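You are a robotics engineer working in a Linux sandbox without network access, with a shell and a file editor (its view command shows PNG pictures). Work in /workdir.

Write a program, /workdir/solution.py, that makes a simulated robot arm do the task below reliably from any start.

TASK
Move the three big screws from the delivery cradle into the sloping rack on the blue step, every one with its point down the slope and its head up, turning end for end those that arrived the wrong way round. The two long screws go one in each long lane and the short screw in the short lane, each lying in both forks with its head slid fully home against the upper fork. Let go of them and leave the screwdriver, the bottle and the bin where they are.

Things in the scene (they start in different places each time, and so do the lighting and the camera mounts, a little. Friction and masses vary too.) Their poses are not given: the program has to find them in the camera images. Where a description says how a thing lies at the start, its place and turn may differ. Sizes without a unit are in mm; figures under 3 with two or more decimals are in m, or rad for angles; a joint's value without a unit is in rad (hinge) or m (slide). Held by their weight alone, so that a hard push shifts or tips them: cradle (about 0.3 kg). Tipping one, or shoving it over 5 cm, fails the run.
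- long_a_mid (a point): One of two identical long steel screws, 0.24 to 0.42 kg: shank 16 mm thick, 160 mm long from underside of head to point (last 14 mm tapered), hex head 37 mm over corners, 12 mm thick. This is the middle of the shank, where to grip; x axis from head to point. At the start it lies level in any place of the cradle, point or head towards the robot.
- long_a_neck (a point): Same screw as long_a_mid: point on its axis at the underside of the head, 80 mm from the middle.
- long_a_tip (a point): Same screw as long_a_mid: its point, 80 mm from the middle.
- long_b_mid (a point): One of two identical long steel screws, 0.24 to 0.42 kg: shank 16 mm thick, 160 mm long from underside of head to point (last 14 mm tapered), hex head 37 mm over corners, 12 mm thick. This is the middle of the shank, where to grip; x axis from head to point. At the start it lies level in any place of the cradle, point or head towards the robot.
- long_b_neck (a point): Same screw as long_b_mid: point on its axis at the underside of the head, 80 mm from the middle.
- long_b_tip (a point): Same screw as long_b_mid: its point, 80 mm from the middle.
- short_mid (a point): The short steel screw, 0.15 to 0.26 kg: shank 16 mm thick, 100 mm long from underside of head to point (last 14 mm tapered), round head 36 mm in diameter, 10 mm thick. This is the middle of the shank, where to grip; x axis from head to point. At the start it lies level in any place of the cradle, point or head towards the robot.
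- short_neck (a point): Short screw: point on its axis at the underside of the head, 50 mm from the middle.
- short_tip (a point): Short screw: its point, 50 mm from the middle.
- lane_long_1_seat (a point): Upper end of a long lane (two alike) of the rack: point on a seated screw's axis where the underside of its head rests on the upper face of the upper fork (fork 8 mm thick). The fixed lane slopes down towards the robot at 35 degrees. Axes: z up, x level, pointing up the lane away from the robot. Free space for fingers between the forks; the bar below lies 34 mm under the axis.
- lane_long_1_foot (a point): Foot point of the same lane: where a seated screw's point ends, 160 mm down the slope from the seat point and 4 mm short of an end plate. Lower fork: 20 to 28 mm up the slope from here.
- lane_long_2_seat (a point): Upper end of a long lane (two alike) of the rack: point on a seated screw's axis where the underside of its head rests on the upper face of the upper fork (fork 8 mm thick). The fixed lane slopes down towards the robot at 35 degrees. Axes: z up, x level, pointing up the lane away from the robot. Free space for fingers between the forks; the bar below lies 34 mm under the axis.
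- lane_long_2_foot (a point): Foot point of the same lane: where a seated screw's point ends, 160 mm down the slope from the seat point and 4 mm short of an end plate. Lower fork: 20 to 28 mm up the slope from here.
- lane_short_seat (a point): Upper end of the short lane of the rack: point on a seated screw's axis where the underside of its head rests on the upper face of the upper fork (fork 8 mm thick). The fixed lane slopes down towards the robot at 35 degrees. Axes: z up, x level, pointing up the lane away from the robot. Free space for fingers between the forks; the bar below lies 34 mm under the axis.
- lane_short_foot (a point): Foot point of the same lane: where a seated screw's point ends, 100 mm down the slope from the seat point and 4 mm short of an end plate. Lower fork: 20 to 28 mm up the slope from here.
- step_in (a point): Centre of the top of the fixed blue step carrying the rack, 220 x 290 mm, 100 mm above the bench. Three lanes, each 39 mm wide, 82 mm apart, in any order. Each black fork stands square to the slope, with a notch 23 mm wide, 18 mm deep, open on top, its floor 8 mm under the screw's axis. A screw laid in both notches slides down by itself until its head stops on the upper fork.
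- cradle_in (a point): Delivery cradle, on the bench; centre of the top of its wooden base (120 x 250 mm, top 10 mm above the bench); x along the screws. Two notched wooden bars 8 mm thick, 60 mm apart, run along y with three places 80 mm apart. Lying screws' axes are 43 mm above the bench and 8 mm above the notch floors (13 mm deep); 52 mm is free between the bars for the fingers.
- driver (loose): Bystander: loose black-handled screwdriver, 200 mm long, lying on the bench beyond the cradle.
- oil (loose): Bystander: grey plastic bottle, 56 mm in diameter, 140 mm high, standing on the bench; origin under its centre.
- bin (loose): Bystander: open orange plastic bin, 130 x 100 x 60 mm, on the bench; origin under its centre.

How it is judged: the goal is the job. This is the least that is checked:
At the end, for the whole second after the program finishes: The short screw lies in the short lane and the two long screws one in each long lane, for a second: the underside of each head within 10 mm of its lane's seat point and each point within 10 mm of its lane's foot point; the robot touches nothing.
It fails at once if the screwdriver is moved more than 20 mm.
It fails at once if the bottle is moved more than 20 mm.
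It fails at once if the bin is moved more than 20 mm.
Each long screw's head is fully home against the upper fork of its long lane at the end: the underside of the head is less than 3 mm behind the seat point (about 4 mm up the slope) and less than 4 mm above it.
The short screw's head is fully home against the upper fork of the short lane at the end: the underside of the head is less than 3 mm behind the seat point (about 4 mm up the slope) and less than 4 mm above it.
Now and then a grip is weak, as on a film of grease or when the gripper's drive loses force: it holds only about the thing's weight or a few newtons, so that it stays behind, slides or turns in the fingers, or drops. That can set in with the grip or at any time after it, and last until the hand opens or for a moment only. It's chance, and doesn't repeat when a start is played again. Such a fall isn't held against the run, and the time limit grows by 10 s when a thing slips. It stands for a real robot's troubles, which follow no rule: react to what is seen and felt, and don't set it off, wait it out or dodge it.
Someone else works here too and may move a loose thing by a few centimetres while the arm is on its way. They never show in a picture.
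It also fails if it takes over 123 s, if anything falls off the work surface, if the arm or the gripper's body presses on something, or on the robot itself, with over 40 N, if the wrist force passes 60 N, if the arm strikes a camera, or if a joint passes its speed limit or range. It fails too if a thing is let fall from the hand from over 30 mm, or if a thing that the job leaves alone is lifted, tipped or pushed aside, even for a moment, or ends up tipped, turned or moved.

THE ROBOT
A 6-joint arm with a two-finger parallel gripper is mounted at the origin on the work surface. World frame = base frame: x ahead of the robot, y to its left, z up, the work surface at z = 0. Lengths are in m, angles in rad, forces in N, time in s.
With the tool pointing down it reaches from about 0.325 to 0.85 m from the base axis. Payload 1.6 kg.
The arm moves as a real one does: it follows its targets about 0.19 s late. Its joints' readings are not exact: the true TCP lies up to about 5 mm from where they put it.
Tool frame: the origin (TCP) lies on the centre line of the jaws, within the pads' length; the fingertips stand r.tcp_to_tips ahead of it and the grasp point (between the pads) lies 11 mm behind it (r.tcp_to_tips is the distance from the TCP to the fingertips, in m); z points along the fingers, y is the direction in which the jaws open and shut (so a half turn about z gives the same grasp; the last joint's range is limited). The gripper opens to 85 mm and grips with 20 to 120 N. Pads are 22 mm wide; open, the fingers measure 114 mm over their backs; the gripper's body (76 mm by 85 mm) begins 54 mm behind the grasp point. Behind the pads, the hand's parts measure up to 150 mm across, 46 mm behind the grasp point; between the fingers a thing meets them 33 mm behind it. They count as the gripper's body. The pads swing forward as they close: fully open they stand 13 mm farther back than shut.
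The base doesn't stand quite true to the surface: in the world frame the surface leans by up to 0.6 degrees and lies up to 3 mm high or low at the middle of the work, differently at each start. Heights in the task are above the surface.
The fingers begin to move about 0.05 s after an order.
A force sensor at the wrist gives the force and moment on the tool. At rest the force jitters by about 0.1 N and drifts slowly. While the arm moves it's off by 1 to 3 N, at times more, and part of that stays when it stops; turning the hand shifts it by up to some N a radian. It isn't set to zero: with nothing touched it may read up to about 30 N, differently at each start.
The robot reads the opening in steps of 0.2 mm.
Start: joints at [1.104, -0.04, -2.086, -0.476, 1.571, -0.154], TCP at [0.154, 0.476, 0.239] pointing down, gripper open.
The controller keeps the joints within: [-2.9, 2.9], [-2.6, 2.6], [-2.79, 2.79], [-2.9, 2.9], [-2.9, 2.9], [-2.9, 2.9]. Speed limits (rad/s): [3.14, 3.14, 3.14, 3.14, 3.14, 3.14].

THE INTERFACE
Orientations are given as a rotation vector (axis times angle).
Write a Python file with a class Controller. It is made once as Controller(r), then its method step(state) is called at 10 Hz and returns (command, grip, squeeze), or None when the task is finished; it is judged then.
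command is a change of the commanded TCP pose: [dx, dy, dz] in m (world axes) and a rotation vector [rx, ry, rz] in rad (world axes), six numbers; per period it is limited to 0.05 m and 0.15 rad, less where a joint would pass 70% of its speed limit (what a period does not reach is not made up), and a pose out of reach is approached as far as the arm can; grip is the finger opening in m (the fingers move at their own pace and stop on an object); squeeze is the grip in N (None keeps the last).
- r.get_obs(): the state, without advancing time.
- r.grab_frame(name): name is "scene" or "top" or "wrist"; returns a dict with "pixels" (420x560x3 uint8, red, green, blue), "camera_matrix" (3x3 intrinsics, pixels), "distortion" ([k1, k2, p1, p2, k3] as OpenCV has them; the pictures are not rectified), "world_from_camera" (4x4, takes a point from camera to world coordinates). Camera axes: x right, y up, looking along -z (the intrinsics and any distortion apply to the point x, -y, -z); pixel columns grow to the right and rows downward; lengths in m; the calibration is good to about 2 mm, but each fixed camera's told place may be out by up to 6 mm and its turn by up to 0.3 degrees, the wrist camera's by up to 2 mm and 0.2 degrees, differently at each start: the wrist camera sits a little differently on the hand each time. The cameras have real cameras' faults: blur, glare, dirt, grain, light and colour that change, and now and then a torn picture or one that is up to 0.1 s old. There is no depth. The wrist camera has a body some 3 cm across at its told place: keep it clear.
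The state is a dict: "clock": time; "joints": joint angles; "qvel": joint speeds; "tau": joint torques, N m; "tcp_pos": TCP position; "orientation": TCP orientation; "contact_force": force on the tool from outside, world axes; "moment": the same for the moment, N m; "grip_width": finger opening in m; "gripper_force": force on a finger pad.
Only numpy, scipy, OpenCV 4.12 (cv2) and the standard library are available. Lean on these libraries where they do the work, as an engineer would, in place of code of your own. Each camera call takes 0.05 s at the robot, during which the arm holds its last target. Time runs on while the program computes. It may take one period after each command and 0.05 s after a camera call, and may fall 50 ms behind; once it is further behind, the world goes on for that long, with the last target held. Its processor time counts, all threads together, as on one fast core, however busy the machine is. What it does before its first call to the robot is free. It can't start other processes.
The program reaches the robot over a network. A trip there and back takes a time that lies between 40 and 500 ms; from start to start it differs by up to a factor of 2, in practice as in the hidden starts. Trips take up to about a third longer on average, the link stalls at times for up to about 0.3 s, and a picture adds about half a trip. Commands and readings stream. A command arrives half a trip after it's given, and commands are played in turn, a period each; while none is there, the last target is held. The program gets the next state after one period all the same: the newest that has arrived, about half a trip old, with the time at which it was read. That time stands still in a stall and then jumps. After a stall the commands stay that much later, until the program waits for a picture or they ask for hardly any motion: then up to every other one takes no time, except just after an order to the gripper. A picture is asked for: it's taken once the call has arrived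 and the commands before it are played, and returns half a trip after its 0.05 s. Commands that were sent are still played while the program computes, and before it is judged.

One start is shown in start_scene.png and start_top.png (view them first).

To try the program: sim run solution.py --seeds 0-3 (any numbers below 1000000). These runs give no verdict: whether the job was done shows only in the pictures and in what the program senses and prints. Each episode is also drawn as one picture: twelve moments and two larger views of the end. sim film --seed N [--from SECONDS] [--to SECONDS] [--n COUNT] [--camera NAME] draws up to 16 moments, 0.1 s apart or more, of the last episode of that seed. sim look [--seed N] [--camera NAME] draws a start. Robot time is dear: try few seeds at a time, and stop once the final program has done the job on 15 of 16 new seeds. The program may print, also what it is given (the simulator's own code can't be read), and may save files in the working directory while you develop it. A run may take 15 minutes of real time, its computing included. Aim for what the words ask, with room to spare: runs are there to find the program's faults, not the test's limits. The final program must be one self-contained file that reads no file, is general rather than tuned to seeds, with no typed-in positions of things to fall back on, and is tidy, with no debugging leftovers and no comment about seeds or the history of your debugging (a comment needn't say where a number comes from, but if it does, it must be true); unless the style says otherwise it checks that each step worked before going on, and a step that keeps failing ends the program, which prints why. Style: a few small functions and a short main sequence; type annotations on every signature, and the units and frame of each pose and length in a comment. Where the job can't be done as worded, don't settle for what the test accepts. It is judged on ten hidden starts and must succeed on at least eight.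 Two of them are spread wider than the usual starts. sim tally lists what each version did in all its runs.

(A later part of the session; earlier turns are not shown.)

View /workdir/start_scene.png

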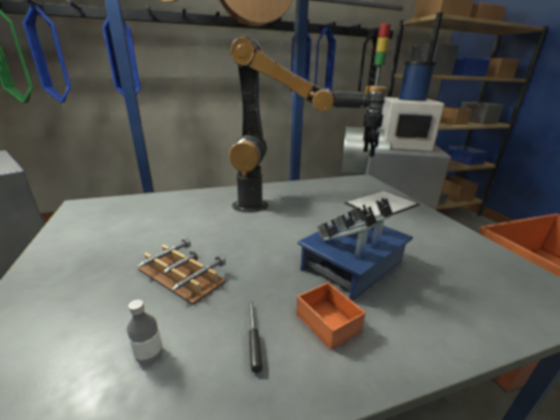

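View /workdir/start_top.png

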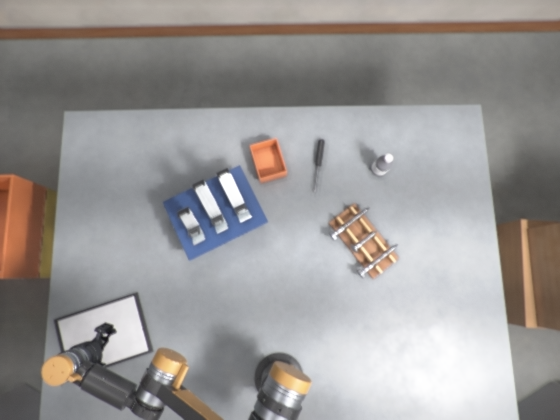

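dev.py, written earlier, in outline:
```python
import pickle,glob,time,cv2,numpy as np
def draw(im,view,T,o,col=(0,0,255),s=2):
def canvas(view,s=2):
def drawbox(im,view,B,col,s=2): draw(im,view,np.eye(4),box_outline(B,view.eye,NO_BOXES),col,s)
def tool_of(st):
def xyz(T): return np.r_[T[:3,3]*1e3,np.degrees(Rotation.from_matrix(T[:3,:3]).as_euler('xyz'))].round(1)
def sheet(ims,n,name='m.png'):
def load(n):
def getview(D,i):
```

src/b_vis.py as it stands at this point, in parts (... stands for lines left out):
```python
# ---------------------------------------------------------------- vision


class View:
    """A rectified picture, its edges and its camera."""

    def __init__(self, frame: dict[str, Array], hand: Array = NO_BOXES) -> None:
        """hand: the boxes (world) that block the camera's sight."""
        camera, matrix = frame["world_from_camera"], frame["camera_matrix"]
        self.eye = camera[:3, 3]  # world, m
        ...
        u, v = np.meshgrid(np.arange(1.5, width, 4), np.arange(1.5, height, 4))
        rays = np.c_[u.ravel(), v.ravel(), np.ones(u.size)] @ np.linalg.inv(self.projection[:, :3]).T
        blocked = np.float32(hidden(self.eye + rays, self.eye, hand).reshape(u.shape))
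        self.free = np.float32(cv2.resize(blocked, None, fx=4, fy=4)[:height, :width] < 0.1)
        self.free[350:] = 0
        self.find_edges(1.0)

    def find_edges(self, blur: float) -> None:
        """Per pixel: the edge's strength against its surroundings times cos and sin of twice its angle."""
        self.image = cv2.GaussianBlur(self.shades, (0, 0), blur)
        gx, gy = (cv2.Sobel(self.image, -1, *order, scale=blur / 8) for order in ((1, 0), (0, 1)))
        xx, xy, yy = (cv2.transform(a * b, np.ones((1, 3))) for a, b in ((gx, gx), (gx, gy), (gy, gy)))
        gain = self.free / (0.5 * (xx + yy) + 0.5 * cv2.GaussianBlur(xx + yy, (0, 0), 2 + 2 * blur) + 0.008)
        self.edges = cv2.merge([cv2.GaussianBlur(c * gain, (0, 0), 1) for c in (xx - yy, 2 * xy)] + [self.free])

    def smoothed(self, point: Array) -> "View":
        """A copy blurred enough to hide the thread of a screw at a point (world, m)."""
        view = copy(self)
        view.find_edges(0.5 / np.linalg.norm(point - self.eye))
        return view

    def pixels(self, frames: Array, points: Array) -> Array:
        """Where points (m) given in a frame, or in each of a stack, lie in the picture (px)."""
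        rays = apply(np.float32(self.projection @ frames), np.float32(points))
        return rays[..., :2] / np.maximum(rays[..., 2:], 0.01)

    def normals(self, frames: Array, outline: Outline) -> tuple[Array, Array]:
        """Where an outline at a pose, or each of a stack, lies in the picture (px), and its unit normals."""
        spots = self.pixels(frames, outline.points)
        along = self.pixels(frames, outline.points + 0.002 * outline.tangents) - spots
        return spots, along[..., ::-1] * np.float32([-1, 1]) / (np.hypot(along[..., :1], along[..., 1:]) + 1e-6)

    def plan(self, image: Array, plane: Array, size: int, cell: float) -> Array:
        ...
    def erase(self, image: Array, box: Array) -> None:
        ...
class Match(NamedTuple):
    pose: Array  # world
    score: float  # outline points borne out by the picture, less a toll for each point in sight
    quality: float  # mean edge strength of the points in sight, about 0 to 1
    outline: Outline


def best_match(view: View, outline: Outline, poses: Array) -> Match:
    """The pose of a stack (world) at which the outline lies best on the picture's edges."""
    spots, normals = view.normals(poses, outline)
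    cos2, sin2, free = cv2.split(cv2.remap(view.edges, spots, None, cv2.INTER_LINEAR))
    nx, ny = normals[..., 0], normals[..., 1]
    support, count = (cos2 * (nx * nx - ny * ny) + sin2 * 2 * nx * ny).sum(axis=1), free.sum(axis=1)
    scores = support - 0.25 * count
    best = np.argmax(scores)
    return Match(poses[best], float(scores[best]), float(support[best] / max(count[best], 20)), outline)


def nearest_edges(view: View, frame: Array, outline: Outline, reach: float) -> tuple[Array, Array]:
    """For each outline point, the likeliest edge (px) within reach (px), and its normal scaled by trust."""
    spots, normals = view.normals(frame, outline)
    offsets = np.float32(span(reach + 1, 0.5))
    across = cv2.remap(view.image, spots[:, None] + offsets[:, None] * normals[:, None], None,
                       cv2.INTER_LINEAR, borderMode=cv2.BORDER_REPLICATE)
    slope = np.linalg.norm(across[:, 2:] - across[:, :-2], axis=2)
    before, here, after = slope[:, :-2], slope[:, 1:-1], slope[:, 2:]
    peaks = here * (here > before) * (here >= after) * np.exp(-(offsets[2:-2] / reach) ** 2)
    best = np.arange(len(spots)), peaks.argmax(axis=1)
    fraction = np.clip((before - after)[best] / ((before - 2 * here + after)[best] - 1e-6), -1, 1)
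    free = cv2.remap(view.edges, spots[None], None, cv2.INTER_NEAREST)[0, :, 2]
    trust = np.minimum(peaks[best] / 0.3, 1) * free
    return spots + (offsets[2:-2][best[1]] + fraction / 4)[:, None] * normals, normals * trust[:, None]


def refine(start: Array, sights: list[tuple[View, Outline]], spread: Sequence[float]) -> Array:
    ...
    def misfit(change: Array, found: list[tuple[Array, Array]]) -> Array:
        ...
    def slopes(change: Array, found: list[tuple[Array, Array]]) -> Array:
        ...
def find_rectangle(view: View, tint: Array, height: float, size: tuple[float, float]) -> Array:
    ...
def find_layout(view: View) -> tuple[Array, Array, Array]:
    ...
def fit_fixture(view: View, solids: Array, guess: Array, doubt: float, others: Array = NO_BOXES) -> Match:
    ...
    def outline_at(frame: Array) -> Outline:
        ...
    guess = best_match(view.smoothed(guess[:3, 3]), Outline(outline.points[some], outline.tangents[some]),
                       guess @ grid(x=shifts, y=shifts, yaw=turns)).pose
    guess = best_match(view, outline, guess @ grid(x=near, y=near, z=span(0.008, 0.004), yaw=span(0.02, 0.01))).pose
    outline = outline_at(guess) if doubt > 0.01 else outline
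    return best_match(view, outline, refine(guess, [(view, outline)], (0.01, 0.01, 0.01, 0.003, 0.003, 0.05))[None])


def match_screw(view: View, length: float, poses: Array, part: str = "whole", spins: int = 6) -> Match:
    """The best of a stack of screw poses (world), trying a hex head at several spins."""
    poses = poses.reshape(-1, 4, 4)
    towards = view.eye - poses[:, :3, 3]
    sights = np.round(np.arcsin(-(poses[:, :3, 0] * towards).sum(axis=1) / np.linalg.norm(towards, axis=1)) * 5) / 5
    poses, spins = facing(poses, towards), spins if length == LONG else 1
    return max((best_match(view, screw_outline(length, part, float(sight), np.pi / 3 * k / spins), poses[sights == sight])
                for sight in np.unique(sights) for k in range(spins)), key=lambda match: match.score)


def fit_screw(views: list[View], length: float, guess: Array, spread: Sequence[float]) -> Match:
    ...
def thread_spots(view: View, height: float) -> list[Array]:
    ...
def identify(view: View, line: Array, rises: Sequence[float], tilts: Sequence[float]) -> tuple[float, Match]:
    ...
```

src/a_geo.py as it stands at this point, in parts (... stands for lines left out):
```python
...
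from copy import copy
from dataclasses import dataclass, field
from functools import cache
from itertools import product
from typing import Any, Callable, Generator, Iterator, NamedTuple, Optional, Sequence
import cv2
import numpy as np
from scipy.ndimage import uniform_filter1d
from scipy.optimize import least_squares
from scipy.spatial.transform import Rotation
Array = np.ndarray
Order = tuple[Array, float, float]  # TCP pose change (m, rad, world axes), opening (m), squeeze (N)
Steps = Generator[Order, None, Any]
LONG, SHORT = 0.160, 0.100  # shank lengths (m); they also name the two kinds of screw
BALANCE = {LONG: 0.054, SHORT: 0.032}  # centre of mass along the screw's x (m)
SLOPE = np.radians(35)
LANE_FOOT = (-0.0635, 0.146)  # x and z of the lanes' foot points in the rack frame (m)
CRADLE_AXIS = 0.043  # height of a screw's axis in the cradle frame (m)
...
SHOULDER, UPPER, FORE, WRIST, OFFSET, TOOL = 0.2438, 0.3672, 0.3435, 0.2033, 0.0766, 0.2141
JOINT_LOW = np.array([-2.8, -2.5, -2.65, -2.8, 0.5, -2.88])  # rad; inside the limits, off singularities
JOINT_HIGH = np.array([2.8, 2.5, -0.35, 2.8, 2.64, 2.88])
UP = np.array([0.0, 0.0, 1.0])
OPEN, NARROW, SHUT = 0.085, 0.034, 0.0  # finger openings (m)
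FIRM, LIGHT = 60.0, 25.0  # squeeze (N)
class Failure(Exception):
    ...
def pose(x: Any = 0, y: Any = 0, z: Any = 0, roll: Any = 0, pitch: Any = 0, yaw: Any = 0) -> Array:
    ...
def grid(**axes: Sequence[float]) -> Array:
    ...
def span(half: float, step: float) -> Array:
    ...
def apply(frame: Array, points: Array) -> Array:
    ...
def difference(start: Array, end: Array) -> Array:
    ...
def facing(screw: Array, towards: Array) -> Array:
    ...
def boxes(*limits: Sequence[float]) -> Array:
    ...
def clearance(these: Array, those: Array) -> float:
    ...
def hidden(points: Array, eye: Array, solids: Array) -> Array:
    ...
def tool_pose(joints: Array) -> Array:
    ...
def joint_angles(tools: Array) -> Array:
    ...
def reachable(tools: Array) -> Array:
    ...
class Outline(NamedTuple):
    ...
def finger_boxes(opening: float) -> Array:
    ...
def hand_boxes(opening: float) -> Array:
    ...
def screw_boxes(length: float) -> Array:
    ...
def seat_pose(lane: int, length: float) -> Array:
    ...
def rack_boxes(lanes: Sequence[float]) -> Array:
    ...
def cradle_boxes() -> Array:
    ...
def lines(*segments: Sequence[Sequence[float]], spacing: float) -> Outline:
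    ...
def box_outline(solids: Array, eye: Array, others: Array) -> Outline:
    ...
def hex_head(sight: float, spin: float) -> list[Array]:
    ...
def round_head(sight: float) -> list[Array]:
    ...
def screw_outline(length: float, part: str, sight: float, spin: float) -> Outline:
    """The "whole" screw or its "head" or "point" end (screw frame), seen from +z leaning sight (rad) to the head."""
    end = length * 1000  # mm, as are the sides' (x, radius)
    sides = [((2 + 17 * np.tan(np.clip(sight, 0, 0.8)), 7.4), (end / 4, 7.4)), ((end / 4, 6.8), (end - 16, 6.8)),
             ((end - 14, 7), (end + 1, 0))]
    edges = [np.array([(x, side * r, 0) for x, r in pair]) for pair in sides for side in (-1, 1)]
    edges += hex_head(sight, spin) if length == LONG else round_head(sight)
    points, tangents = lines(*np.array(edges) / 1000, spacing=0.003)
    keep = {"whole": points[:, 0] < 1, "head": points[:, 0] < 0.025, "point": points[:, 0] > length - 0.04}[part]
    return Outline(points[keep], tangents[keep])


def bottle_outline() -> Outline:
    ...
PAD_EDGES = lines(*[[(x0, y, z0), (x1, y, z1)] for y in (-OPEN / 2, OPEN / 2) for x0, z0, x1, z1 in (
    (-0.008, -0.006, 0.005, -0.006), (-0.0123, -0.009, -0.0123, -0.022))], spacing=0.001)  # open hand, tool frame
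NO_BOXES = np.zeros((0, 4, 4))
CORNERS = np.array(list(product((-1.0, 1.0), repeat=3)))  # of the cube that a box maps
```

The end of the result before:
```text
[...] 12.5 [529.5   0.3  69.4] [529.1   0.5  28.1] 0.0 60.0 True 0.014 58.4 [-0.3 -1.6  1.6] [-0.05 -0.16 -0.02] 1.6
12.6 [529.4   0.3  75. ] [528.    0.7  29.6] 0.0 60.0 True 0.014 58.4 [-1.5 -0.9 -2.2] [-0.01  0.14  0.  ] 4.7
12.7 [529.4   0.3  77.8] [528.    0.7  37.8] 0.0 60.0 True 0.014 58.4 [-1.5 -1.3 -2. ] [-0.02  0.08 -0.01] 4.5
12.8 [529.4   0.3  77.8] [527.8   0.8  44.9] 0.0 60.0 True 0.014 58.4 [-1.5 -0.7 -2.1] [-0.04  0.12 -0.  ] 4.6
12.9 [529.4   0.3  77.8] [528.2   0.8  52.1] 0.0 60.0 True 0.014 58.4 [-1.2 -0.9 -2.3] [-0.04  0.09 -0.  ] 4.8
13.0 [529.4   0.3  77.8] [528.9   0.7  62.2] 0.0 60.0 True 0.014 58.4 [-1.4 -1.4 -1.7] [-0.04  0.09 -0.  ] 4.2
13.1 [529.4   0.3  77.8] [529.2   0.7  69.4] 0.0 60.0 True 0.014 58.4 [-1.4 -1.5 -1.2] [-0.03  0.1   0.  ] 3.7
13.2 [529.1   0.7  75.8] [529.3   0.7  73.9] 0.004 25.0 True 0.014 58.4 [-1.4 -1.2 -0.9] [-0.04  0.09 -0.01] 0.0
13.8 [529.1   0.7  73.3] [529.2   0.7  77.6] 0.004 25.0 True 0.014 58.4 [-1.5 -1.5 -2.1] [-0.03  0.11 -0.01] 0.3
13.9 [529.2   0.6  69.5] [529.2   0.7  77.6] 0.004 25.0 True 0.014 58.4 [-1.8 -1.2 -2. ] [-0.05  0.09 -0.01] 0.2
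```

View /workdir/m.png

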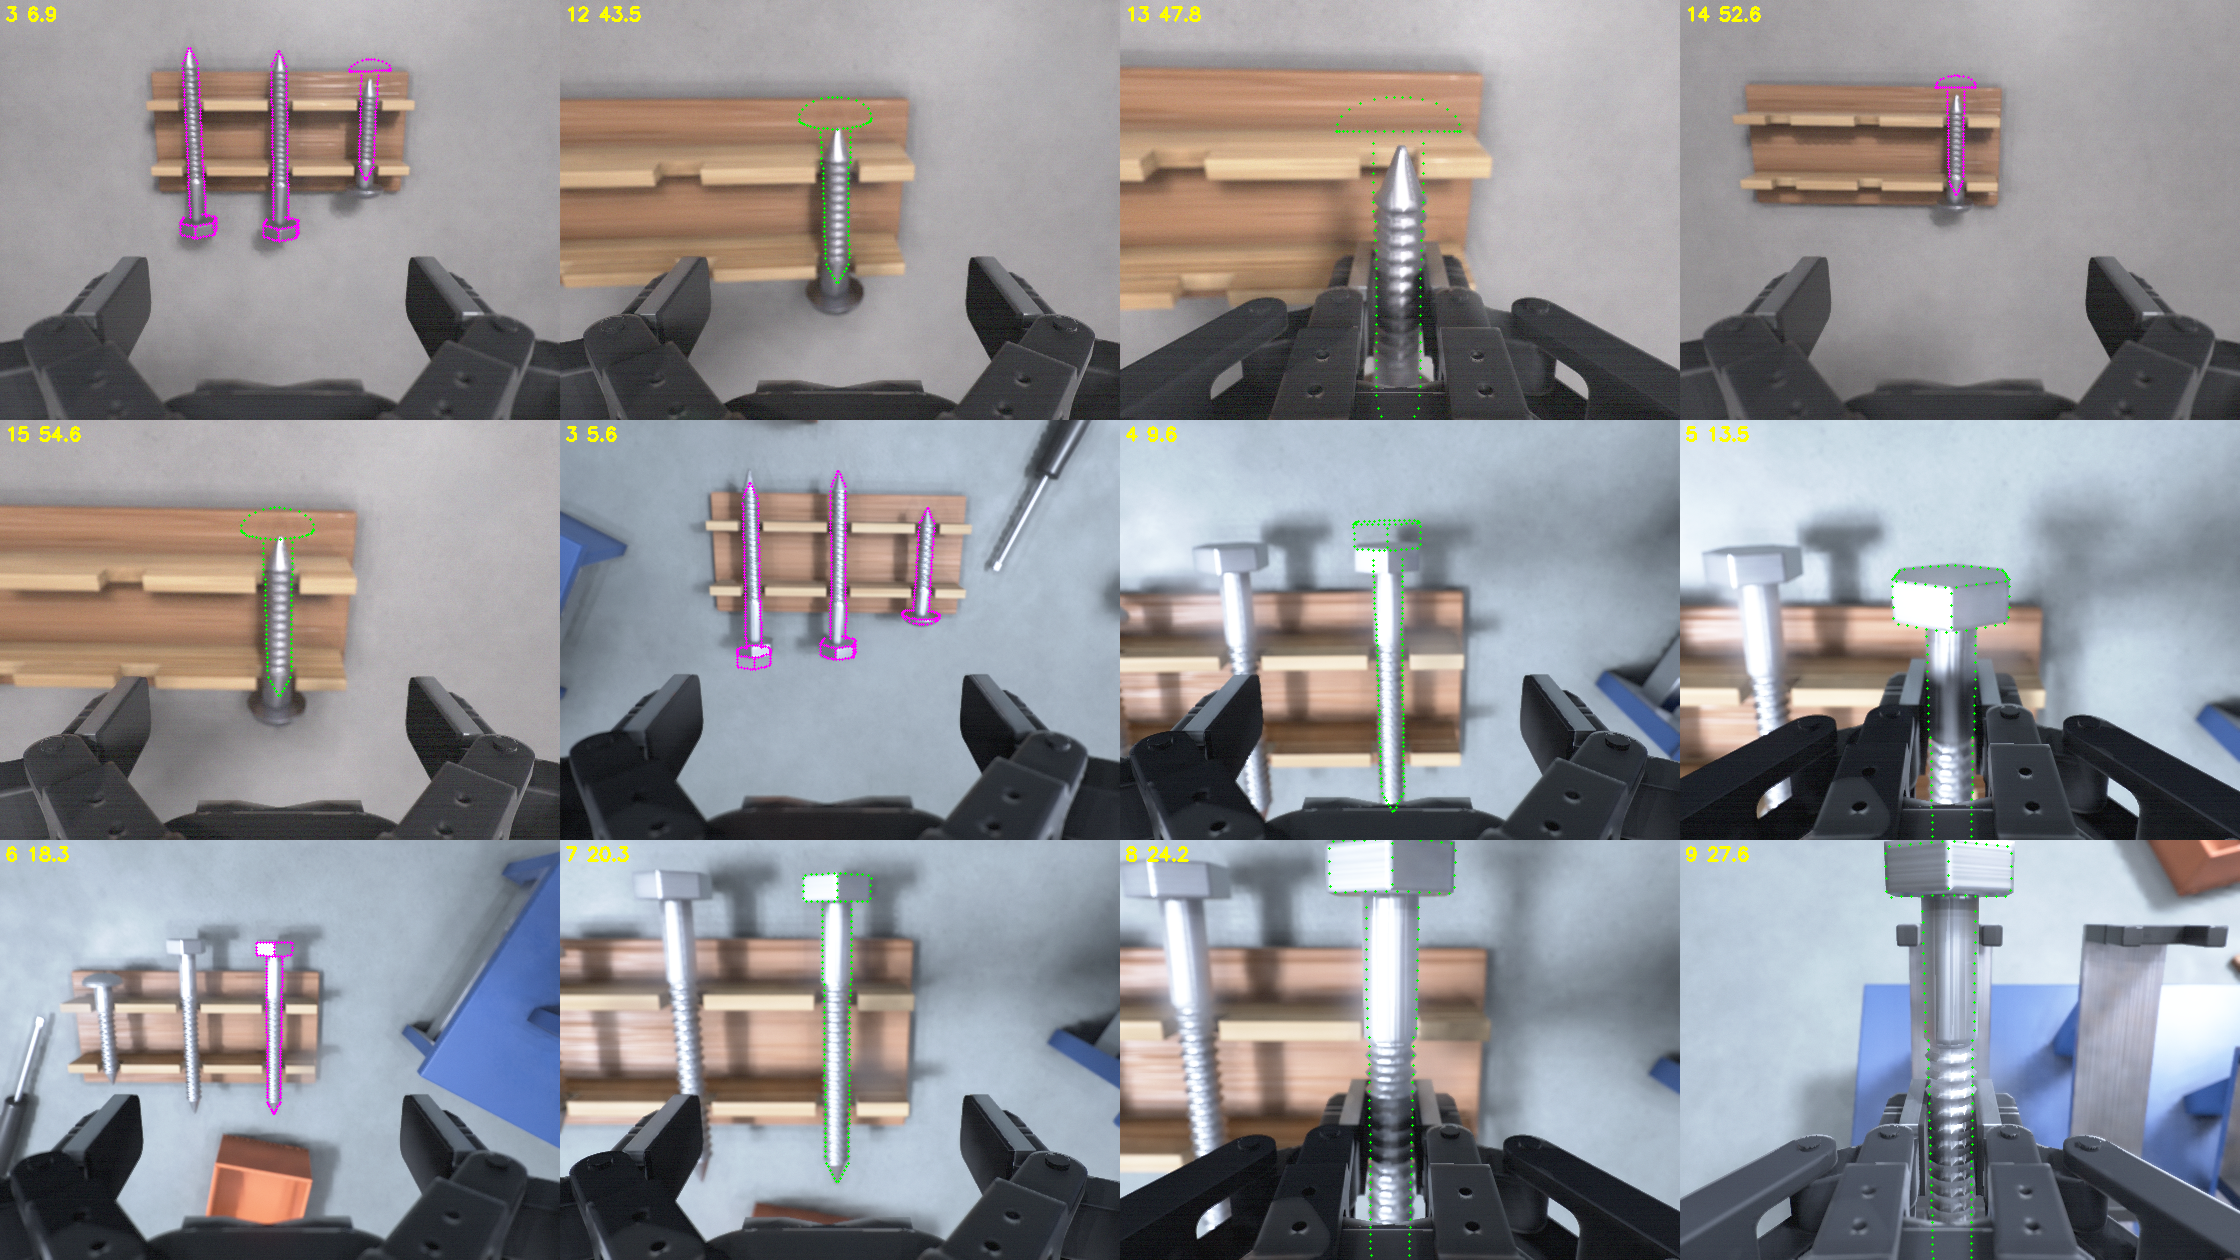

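```bash
cd /workdir; python3 - <<'E'
s=open('src/b_vis.py').read()
a=s.index("    def find_edges");b=s.index("    def pixels")
s=s[:a]+'''    def find_edges(self, blur: float) -> None:
        """Per pixel: the edge's strength against its surroundings times cos and sin of twice its angle."""
        self.image = cv2.GaussianBlur(self.shades, (0, 0), blur)
        cos2, sin2, power = gradients(self.image, blur)
        gain = self.free / (0.5 * power + 0.5 * cv2.GaussianBlur(power, (0, 0), 2 + 2 * blur) + 0.008)
        self.edges = cv2.merge([cv2.GaussianBlur(part * gain, (0, 0), 1) for part in (cos2, sin2)] + [self.free])

    def smoothed(self, point: Array) -> "View":
        """A copy for finding a screw at a point (world, m): the thread is blurred out of its edges.

        Its `surface` has, per pixel, the direction of fine ribs (as in `edges`) and how coloured it is.
        """
        view, blur = copy(self), 0.5 / np.linalg.norm(point - self.eye)  # px
        view.find_edges(blur)
        fine = cv2.GaussianBlur(self.shades, (0, 0), blur / 3) - view.image
        cos2, sin2, power = (cv2.GaussianBlur(part, (0, 0), 1.3 * blur) for part in gradients(fine, blur))
        tint = np.abs(view.image[..., 0] - view.image[..., 2]) / (cv2.transform(view.image, np.ones((1, 3))) / 3 + 1)
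        view.surface = cv2.merge([cos2 / (power + 0.02), sin2 / (power + 0.02), np.clip(tint / 0.3 - 1, 0, 1)])
        return view

'''+s[b:]
s=s.replace('''class View:''','''def gradients(image: Array, blur: float) -> tuple[Array, Array, Array]:
    """A colour image's squared slope per `blur` px: times cos and sin of twice its angle, and plain."""
    gx, gy = (cv2.Sobel(image, -1, *order, scale=blur / 8) for order in ((1, 0), (0, 1)))
    xx, xy, yy = (cv2.transform(a * b, np.ones((1, 3))) for a, b in ((gx, gx), (gx, gy), (gy, gy)))
    return xx - yy, 2 * xy, xx + yy


class View:''').replace("\n\n\n\ndef gradients","\n\ndef gradients")
a=s.index("def best_match");b=s.index("def nearest_edges")
s=s[:a]+'''def sample(view: View, image: Array, outline: Outline, poses: Array) -> tuple[Array, Array]:
    """Read `edges` or `surface` along an outline at each pose (world): how well it lines up, and the third channel."""
    spots, normals = view.normals(poses, outline)
    cos2, sin2, third = cv2.split(cv2.remap(image, spots, None, cv2.INTER_LINEAR))
    nx, ny = normals[..., 0], normals[..., 1]
    return cos2 * (nx * nx - ny * ny) + sin2 * 2 * nx * ny, third


def best_match(view: View, outline: Outline, poses: Array, bonus: Any = 0) -> Match:
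    """The pose of a stack (world) at which the outline lies best on the picture's edges, given a bonus for each."""
    support, count = (part.sum(axis=1) for part in sample(view, view.edges, outline, poses))
    scores = support - 0.25 * count + bonus
    best = np.argmax(scores)
    return Match(poses[best], float(scores[best]), float(support[best] / max(count[best], 20)), outline)


'''+s[b:]
s=s.replace('''def match_screw(''','''def steel_score(view: View, length: float, poses: Array) -> Array:
    """For screw poses (world) facing the camera: reward ribs where the thread is, fine them elsewhere, and colour."""
    along = np.arange(-0.008, length - 0.003, 0.003)
    spine = Outline(np.c_[along, 0 * along, np.where(along < 0, 0.01, 0.005)], np.tile((0.0, 1.0, 0.0), (len(along), 1)))
    ribs, tint = sample(view, view.surface, spine, poses)
    free = cv2.remap(view.free, view.pixels(poses, spine.points), None, cv2.INTER_NEAREST)
    weights = np.select([along < 0.004, along < length / 4, along < length - 0.014], [0, -W1, W1], -W1)
    return (free * (weights * (np.maximum(ribs, 0) - 0.2) - W2 * tint)).sum(axis=1)


W1,W2=2,3
def match_screw(''')
s=s.replace('''    return max((best_match(view, screw_outline(length, part, float(sight), np.pi / 3 * k / spins), poses[sights == sight])
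                for sight in np.unique(sights) for k in range(spins)), key=lambda match: match.score)''','''    bonus = steel_score(view, length, poses) if part == "whole" else np.zeros(len(poses))
    return max((best_match(view, screw_outline(length, part, float(sight), np.pi / 3 * k / spins),
                           poses[sights == sight], bonus[sights == sight])
                for sight in np.unique(sights) for k in range(spins)), key=lambda match: match.score)''')
open('src/b_vis.py','w').write(s)
s=open('src/a_geo.py').read()
s=s.replace("((end - 14, 7), (end + 1, 0))]","*[((end - 14, 7), (end + 1, 0))] * 2]")
open('src/a_geo.py','w').write(s)
E
cat > t9.py <<'E'
from dev import *
import dev,sys
dev.DBG=lambda *a,**k:None
cases=[]
for f in sorted(glob.glob('d/r*.pkl')):
    n=f[3:8];D=load(n);rack,cr,o=find_layout(View(D['fr'][1]));v,T=getview(D,3);cr=fit_fixture(v,cradle_boxes(),cr,.045).pose
    P=[(j,k['screw']) for t,tag,j,k in D['ev'] if tag=='pick'];seen=set()
    for j,s in P:
        y=round(np.linalg.solve(cr,s['pose'])[1,3]/.08)*.08
        if y in seen: continue
        seen.add(y)
        for i in (3,j):
            v,T=getview(D,i);c=fit_fixture(v,cradle_boxes(),cr,.01).pose;cases.append((n,i,v.smoothed(c[:3,3]+[0,0,.043]),c@pose(y=y,z=.043),s['length']))
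    if n=='22529': 
        for y,L in zip((-.08,0,.08),(LONG,SHORT,LONG)): cases.append((n,3,v.smoothed(cr[:3,3]),cr@pose(y=y,z=.043),L))
print(len(cases))
xs=span(.07,.001)
for par in [(0,0),(2,0),(0,3),(2,3),(4,3),(3,5)]:
    dev.W1,dev.W2=par;M=[];A=[];Q=[]
    for n,i,v,line,L in cases:
        lat=grid(y=span(.004,.001),yaw=span(.02,.02))
        m=match_screw(v,L,line@lat[:,None]@grid(x=-L/2+span(.006,.001)))
        ax=facing(m.pose,UP)@pose(x=L/2)
        off=match_screw(v,L,ax@grid(x=-L/2+xs[np.abs(xs)>.006])).score
        oth=max(match_screw(v,l,ax@pose(yaw=a)@grid(x=-l/2+xs[40:-40])).score for l,a in ((L,np.pi),(.26-L,0),(.26-L,np.pi)))
        M.append(m.score-oth);A.append(m.score-off);Q.append((m.score,m.quality))
    print(par,'kind/dir',np.sort(M)[:6].round(),np.median(M).round(),'axial',np.sort(A)[:6].round(),np.median(A).round(),np.min(Q,0),cases[np.argmin(M)][:2],cases[np.argmin(A)][:2])
ims=[np.uint8(np.clip(np.dstack([np.maximum(-v.surface[...,0],0)]*2+[v.surface[...,2]])*255,0,255)) for n,i,v,l,L in cases[::5]];sheet(ims,4)
E
export OMP_NUM_THREADS=1 OPENBLAS_NUM_THREADS=1; python3 t9.py
```

View /workdir/m.png

```text
51
(0, 0) kind/dir [-2.  8.  8. 11. 13. 13.] 33.0 axial [ 9. 13. 17. 18. 18. 18.] 30.0 [46.658   0.5849] ('23038', 3) ('23038', 3)
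(2, 0) kind/dir [-1.  9.  9. 11. 14. 15.] 40.0 axial [14. 16. 17. 22. 22. 23.] 35.0 [60.5161  0.5755] ('23038', 3) ('23010', 3)
(0, 3) kind/dir [ 0. 12. 13. 16. 16. 17.] 33.0 axial [ 9. 13. 17. 18. 18. 18.] 30.0 [46.658   0.5849] ('23038', 3) ('23038', 3)
(2, 3) kind/dir [ 2. 13. 13. 16. 17. 19.] 40.0 axial [14. 16. 17. 22. 22. 23.] 35.0 [60.5161  0.5755] ('23038', 3) ('23010', 3)
(4, 3) kind/dir [ 4. 14. 16. 18. 20. 22.] 40.0 axial [23. 24. 24. 24. 25. 28.] 40.0 [57.0617  0.5682] ('23038', 3) ('23038', 3)
(3, 5) kind/dir [ 5. 16. 17. 18. 23. 23.] 41.0 axial [20. 21. 21. 23. 23. 26.] 38.0 [58.7889  0.5682] ('23038', 3) ('23038', 3)
```

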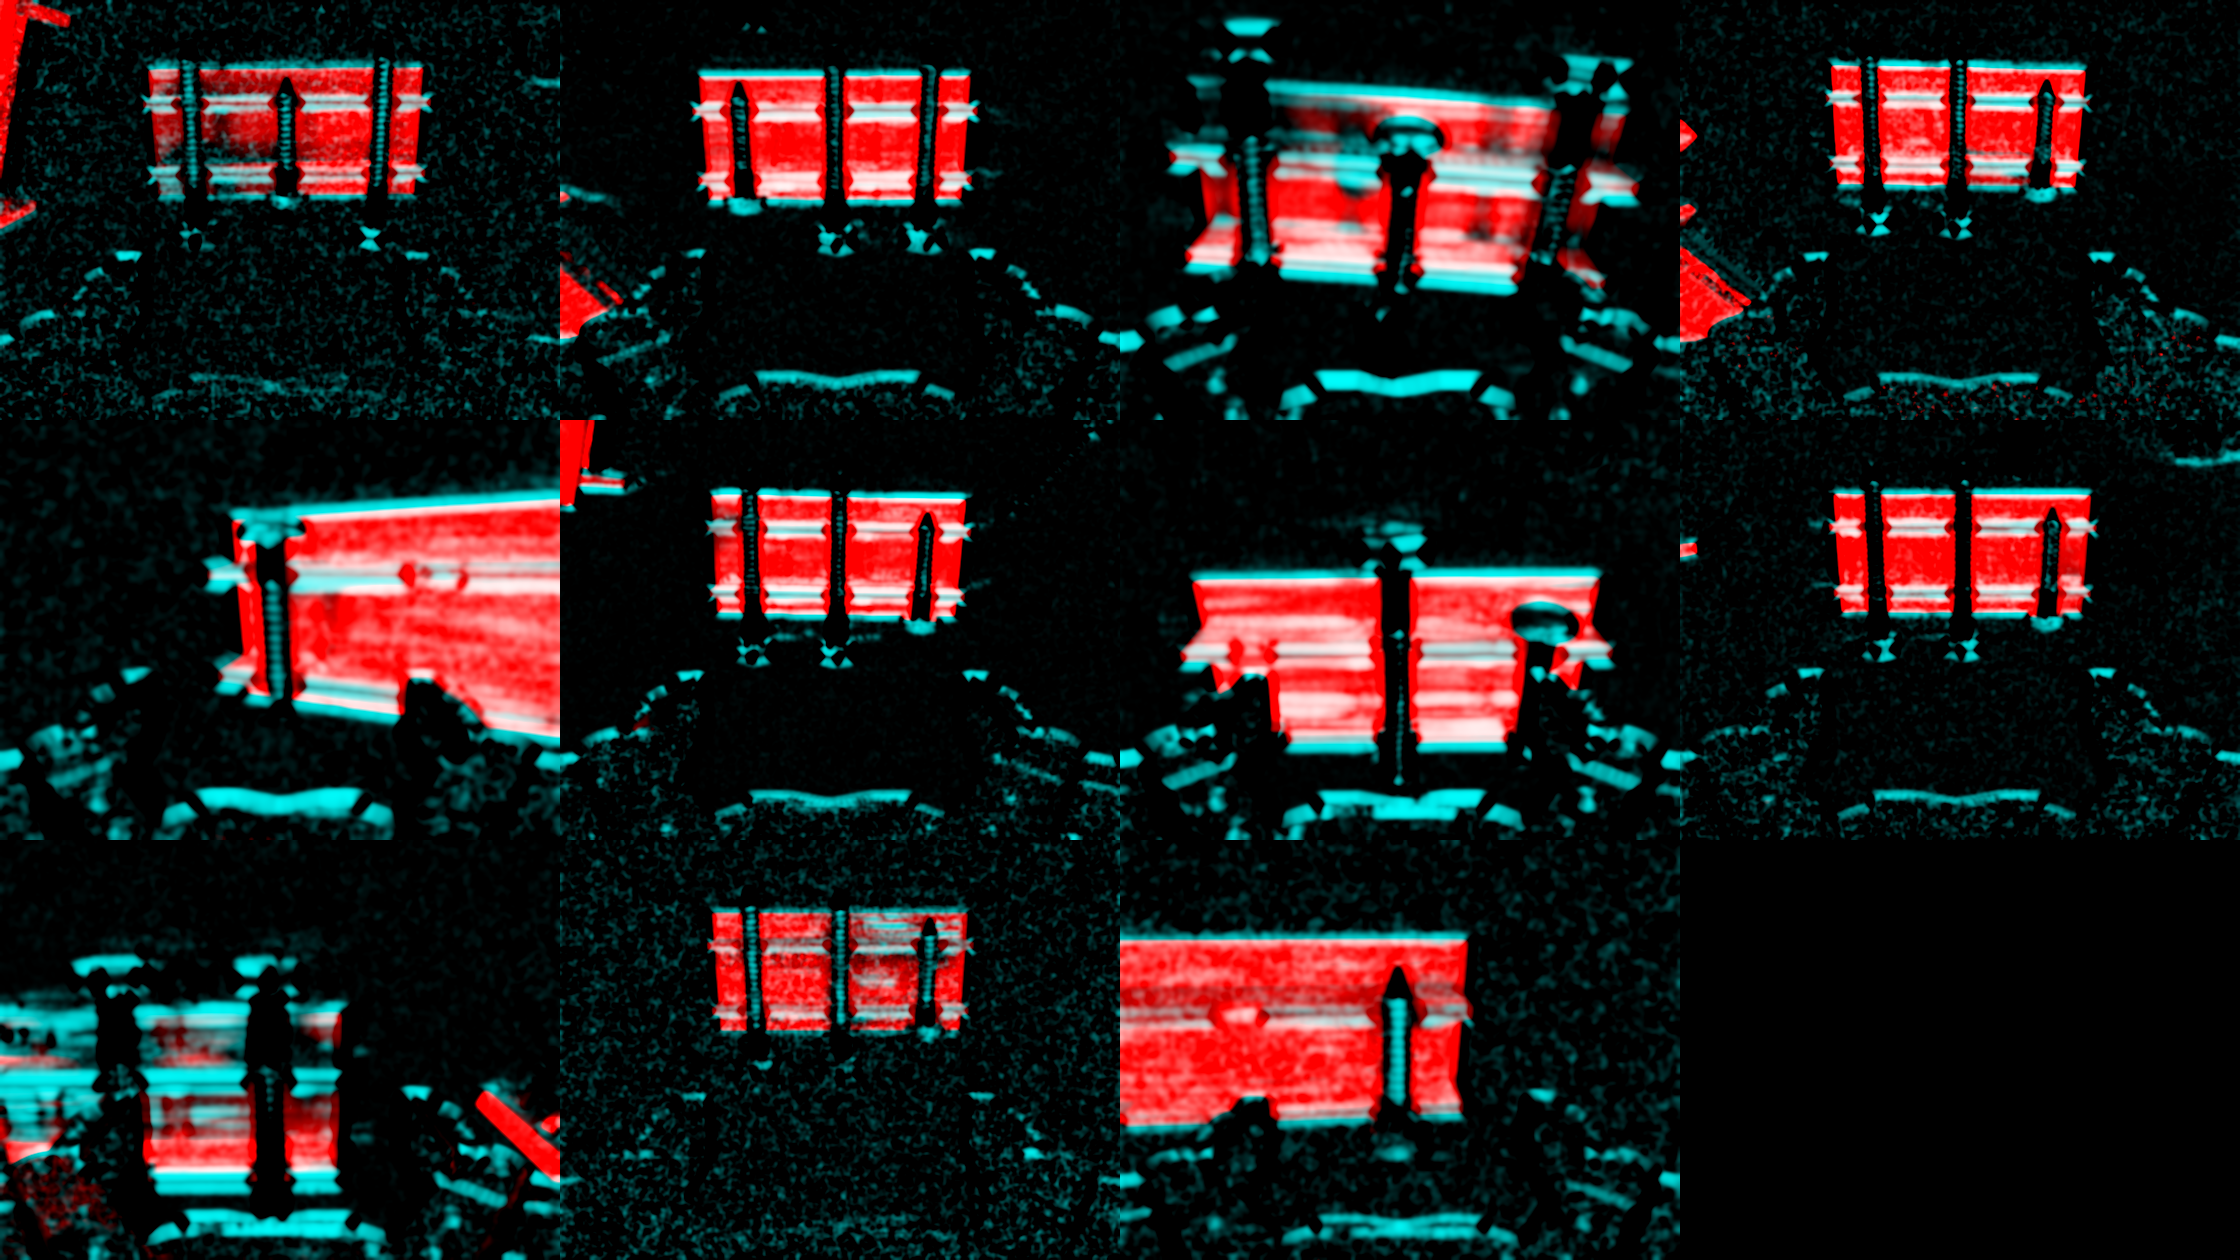

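```bash
cd /workdir; python3 - <<'E'
s=open('src/b_vis.py').read()
a=s.index('        """A copy for finding');b=s.index("    def pixels")
s=s[:a]+'''        """A copy for finding a screw at a point (world, m): the thread goes from its `edges` to its `ribs`."""
        view, blur = copy(self), 0.5 / np.linalg.norm(point - self.eye)  # px
        view.find_edges(blur)
        fine = cv2.GaussianBlur(self.shades, (0, 0), blur / 3) - view.image
        ribs = cv2.GaussianBlur(cv2.merge(gradients(fine.mean(axis=2, keepdims=True).repeat(3, 2), blur)), (0, 0), blur)
        view.ribs = ribs / (E0 + 3 * np.median(ribs[::7, ::7, 2]))  # against the picture's grain
        red, green, blue = cv2.split(view.image)
        view.tint = np.clip(10 * np.abs(red - blue) / (red + green + blue + 3) - 1, 0, 1) * self.free  # 0 is grey
        return view

'''+s[b:]
a=s.index("def steel_score");b=s.index("def match_screw")
s=s[:a]+'''def steel_score(view: View, length: float, poses: Array) -> Array:
    """For screw poses (world) facing the camera: reward ribs where the thread is, fine them elsewhere, and colour."""
    along = np.arange(0.005, length - 0.003, 0.003)
    spine = Outline(np.c_[along, 0 * along, 0 * along + 0.005], np.tile((0.0, 1.0, 0.0), (len(along), 1)))
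    power = np.maximum(sum(sample(view, view.ribs, spine, poses)) / 2, 0)
    inside = view.pixels(poses, np.r_[spine.points, list(product((-0.003, -0.006), span(0.01, 0.005), (0.004,)))])
    free, tint = (cv2.remap(image, inside, None, cv2.INTER_NEAREST) for image in (view.free, view.tint))
    threaded = np.where((along > length / 4) & (along < length - 0.014), 1, -1)
    return W1 * (free[:, :len(along)] * (power / (power + 1) - 0.5)) @ threaded - W2 * tint.sum(axis=1)


W1,W2,E0=2,3,.02
'''+s[b:]
s=s.replace("`edges` or `surface`","`edges` or `ribs`")
open('src/b_vis.py','w').write(s)
s=open('t9.py').read()
s=s.replace("[(0,0),(2,0),(0,3),(2,3),(4,3),(3,5)]","[(3,0),(0,3),(3,3),(5,3)]").replace("np.dstack([np.maximum(-v.surface[...,0],0)]*2+[v.surface[...,2]])","np.dstack([(lambda p:p/(p+1))((v.ribs[...,2]-v.ribs[...,0])/2)]*2+[v.tint])")
s=s.replace("cases=[]","cases=[];dev.E0=float(sys.argv[1])")
open('t9.py','w').write(s)
E
export OMP_NUM_THREADS=1 OPENBLAS_NUM_THREADS=1; python3 t9.py .01;python3 t9.py .15; python3 t9.py .05
```

View /workdir/m.png

```text
51
(3, 0) kind/dir [ 3. 11. 13. 14. 15. 15.] 47.0 axial [19. 24. 26. 29. 29. 29.] 42.0 [76.6383  0.5849] ('23038', 3) ('23038', 3)
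(0, 3) kind/dir [-1. 11. 12. 12. 14. 16.] 35.0 axial [ 9. 13. 17. 18. 18. 18.] 30.0 [46.658   0.5849] ('23038', 3) ('23038', 3)
(3, 3) kind/dir [ 5. 14. 15. 17. 18. 18.] 47.0 axial [19. 24. 26. 29. 29. 29.] 42.0 [76.6383  0.5849] ('23038', 3) ('23038', 3)
(5, 3) kind/dir [ 8. 10. 15. 17. 19. 19.] 47.0 axial [25. 30. 31. 33. 34. 34.] 49.0 [84.2036  0.5755] ('23038', 3) ('23038', 3)
51
(3, 0) kind/dir [ 2. 10. 11. 12. 14. 14.] 47.0 axial [21. 23. 23. 26. 27. 27.] 42.0 [62.2868  0.5755] ('23038', 3) ('23038', 3)
(0, 3) kind/dir [-1. 11. 12. 12. 14. 16.] 35.0 axial [ 9. 13. 17. 18. 18. 18.] 30.0 [46.658   0.5849] ('23038', 3) ('23038', 3)
(3, 3) kind/dir [ 3. 12. 13. 15. 17. 17.] 47.0 axial [21. 23. 23. 26. 27. 27.] 42.0 [62.2868  0.5755] ('23038', 3) ('23038', 3)
(5, 3) kind/dir [ 6. 13. 13. 13. 17. 18.] 49.0 axial [29. 30. 31. 31. 32. 37.] 49.0 [60.2974  0.5755] ('23038', 3) ('23038', 3)
51
(3, 0) kind/dir [ 3. 11. 12. 13. 14. 15.] 47.0 axial [21. 25. 26. 27. 28. 30.] 42.0 [69.5491  0.5755] ('23038', 3) ('23038', 3)
(0, 3) kind/dir [-1. 11. 12. 12. 14. 16.] 35.0 axial [ 9. 13. 17. 18. 18. 18.] 30.0 [46.658   0.5849] ('23038', 3) ('23038', 3)
(3, 3) kind/dir [ 4. 13. 13. 16. 17. 18.] 47.0 axial [21. 25. 26. 27. 28. 30.] 42.0 [69.5491  0.5755] ('23038', 3) ('23038', 3)
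(5, 3) kind/dir [ 8. 15. 15. 18. 19. 19.] 48.0 axial [28. 32. 33. 34. 35. 36.] 49.0 [72.4012  0.5755] ('23038', 3) ('23038', 3)
```

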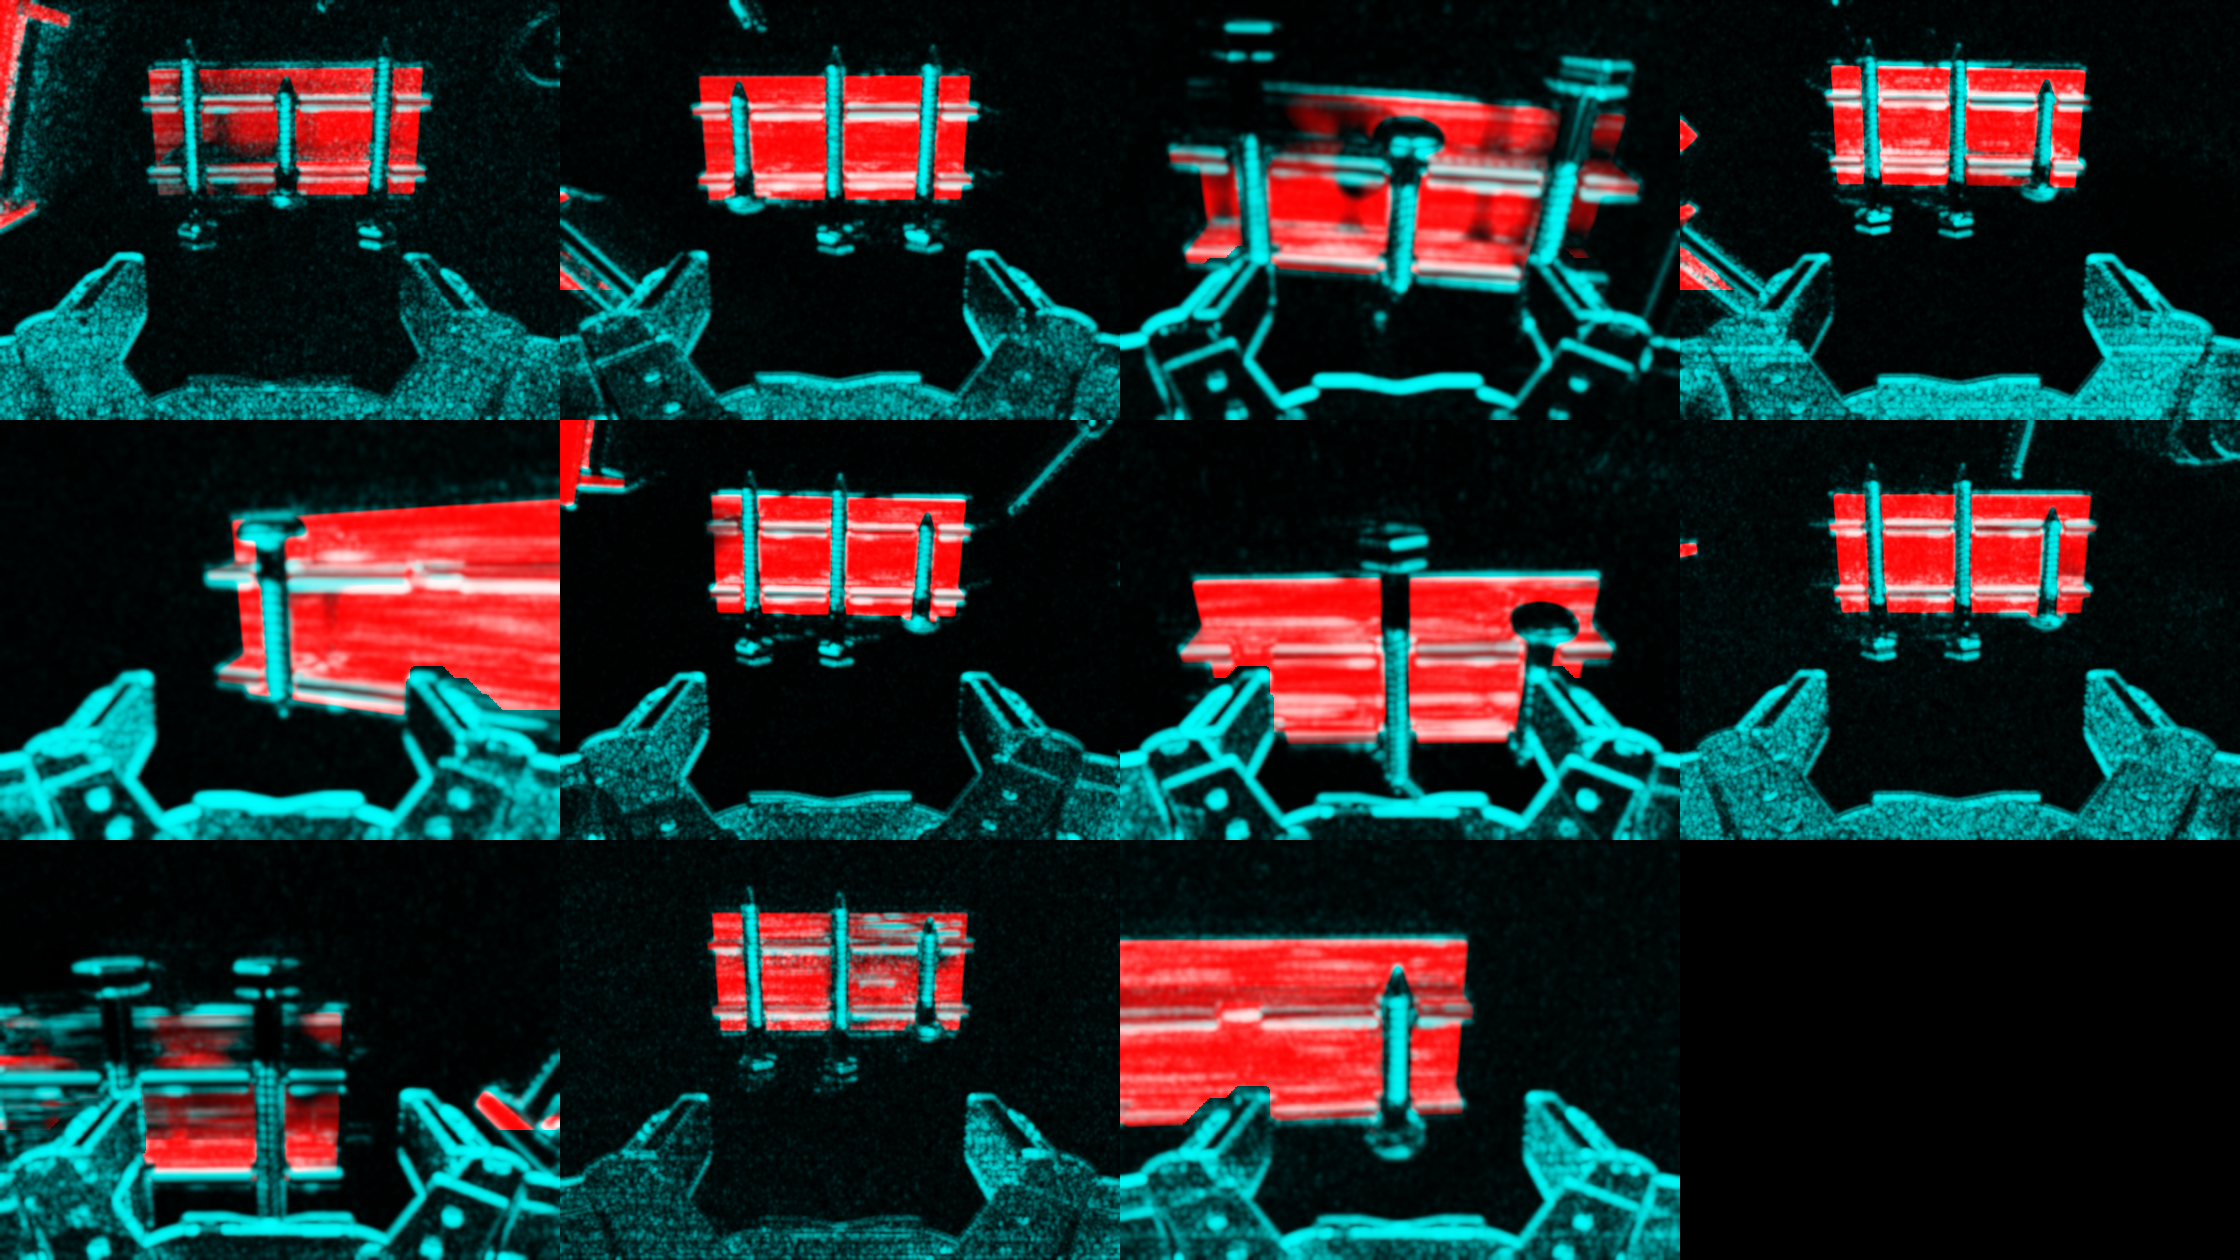

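```bash
cd /workdir; python3 - <<'E'
s=open('src/b_vis.py').read()
s=s.replace("W1,W2,E0=2,3,.02\n","").replace("W1 * (free","5 * (free").replace("W2 * tint","3 * tint").replace("(E0 + 3","(0.05 + 3")
open('src/b_vis.py','w').write(s)
E
cat > t10.py <<'E'
from dev import *
import dev,sys
R=[]
dev.DBG=lambda tag,**k:R.append(k)
for f in sorted(glob.glob('d/r*.pkl')):
    n=f[3:8];D=load(n);sc=[k for t,g,j,k in D['ev'] if g=='scene']
    if not sc: continue
    S=D['st']
    for t,tag,j,k in D['ev']:
        if tag=='place':
            seat=k['rack']@seat_pose(k['lane'],sc[0]['scene']['lanes'][k['lane']])
            W=[s for s in S if t<=s[0]['clock']<t+3.2];F0=W[0][0]['contact_force'];b=max(W,key=lambda s:s[5])
            print(n,k['lane'],'F',(seat[:3,:3].T@(b[0]['contact_force']-F0)).round(1),'at',(seat[:3,:3].T@(b[0]['tcp_pos']-k['tool'][:3,3])*1e3).round(1),end=' ')
            s=Scene(k['rack'],np.eye(4),NO_BOXES,sc[0]['scene']['lanes'])
            v,T=getview(D,j+1);track_rack(s,v,[]);home_gap(s,v,k['lane']);r=R[-1];print('full',round(r['fit'].score),round(r['fit'].quality,2),round(r['head'].quality,2),xyz(np.linalg.inv(r['seat'])@r['fit'].pose)[:2],end=' ')
            v,T=getview(D,2);track_rack(s,v,[]);home_gap(s,v,k['lane']);r=R[-1];print('empty',round(r['fit'].score),round(r['fit'].quality,2),round(r['head'].quality,2))
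E
export OMP_NUM_THREADS=1 OPENBLAS_NUM_THREADS=1; python3 t10.py
```

```text
22579 0 F [-2.9 -0.2  3.5] at [-1.8 -0.6 -0.8] full 165 0.59 0.61 [-0.1 -2. ] empty -5 0.27 0.38
22579 1 F [-1.4  0.1  2.1] at [-0.3 -0.6 -0.4] full 164 0.56 0.55 [ 0.  -0.9] empty 1 0.3 0.28
22579 2 F [-1.7  0.1  2.3] at [-1.1 -0.9 -0.3] full 98 0.57 0.75 [-0.6  1.5] empty -6 0.13 0.14
22591 2 F [-0.2  5.6  1.1] at [-0.9  0.5 -0.9] full 100 0.68 0.9 [-0.8 -2.8] empty -19 0.15 0.1
22591 1 F [-1.8  0.1  2.8] at [-1.6 -0.5  0. ] full 162 0.78 0.83 [-0.7  0.6] empty -24 0.27 0.32
22591 0 F [-1.7  0.5  7.3] at [-0.1  0.1  0.4] full 173 0.65 0.66 [ 0.  -1.1] empty -19 0.25 0.33
22945 2 F [-1.3 -0.3  1.9] at [-1.3 -0.8 -0.2] full 166 0.67 0.79 [0.1 0.5] empty -7 0.22 0.13
22945 0 F [-1.7 -0.2  2.1] at [-5.6 -1.1 25.7] full 118 0.69 0.69 [-0.4 -1.4] empty 2 0.28 0.23
22945 1 F [-1.4 -0.2  2.1] at [-0.2  0.2 -0.6] full 87 0.63 0.62 [-0.3  0.2] empty -19 0.03 0.12
22947 2 F [-1.   0.1  1.5] at [-0.8 -0.2 -0.4] full 94 0.67 0.77 [-0.3 -0.5] empty 9 0.19 0.13
22947 1 F [-2.1 -0.   2.5] at [-1.8 -0.5 -1. ] full 169 0.65 0.74 [ 0.1 -0.7] empty 9 0.3 0.29
22947 0 F [-2.2  0.   2.9] at [-1.8 -0.7 -0.9] full 181 0.71 0.81 [ 0.5 -0.4] empty -14 0.24 0.32
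22948 2 F [1.3 0.1 5.9] at [-1.2  0.   0.2] full 170 0.64 0.72 [-0.3  0.5] empty 0 0.29 0.4
22948 1 F [-2.2 -0.1  3.2] at [-1.7 -0.4 -0.3] full 172 0.8 0.79 [-0.3 -0.6] empty -5 0.32 0.32
22948 0 F [-2.1 -0.1  2.4] at [-0.3 -0.6 31.3] full 83 0.54 0.74 [-0.4  0.4] empty -5 0.28 0.54
22953 1 F [-1.4  0.   1.7] at [-0.6  0.2 -0.7] full 111 0.75 0.98 [-0.6 -0.3] empty -14 0.03 0.17
22953 2 F [ 2.8  1.4 13.7] at [-2.6 -1.6  1.1] full 207 0.82 0.88 [ 0.2 -1.9] empty -6 0.27 0.31
22953 0 F [-2.2  0.2  3.1] at [-2.3 -0.5 -0.5] full 202 0.8 0.83 [ 0.1 -1.1] empty -6 0.24 0.33
23010 2 F [-2.7  0.4  3.3] at [-0.7 -1.5  0.3] full 163 0.64 0.68 [-0.4 -1.3] empty -14 0.3 0.39
23010 0 F [-1.8 -0.6  1.9] at [-7.2 -0.3 28. ] full 107 0.74 0.8 [-0.9 -1. ] empty -15 0.09 0.18
23010 1 F [-1.8 -0.3  2.8] at [-8.1 -1.6 31.6] full 173 0.66 0.6 [ 0.1 -3.2] empty -14 0.3 0.33
23038 1 F [-2.2  0.1  3.1] at [-1.8 -0.3 -0.6] full 201 0.84 0.81 [-0.  -1.6] empty 7 0.32 0.22
23038 0 F [-2.5  0.2  3.3] at [-1.3  0.2 -0.1] full 195 0.78 0.75 [-0.1 -0.9] empty 3 0.28 0.37
```

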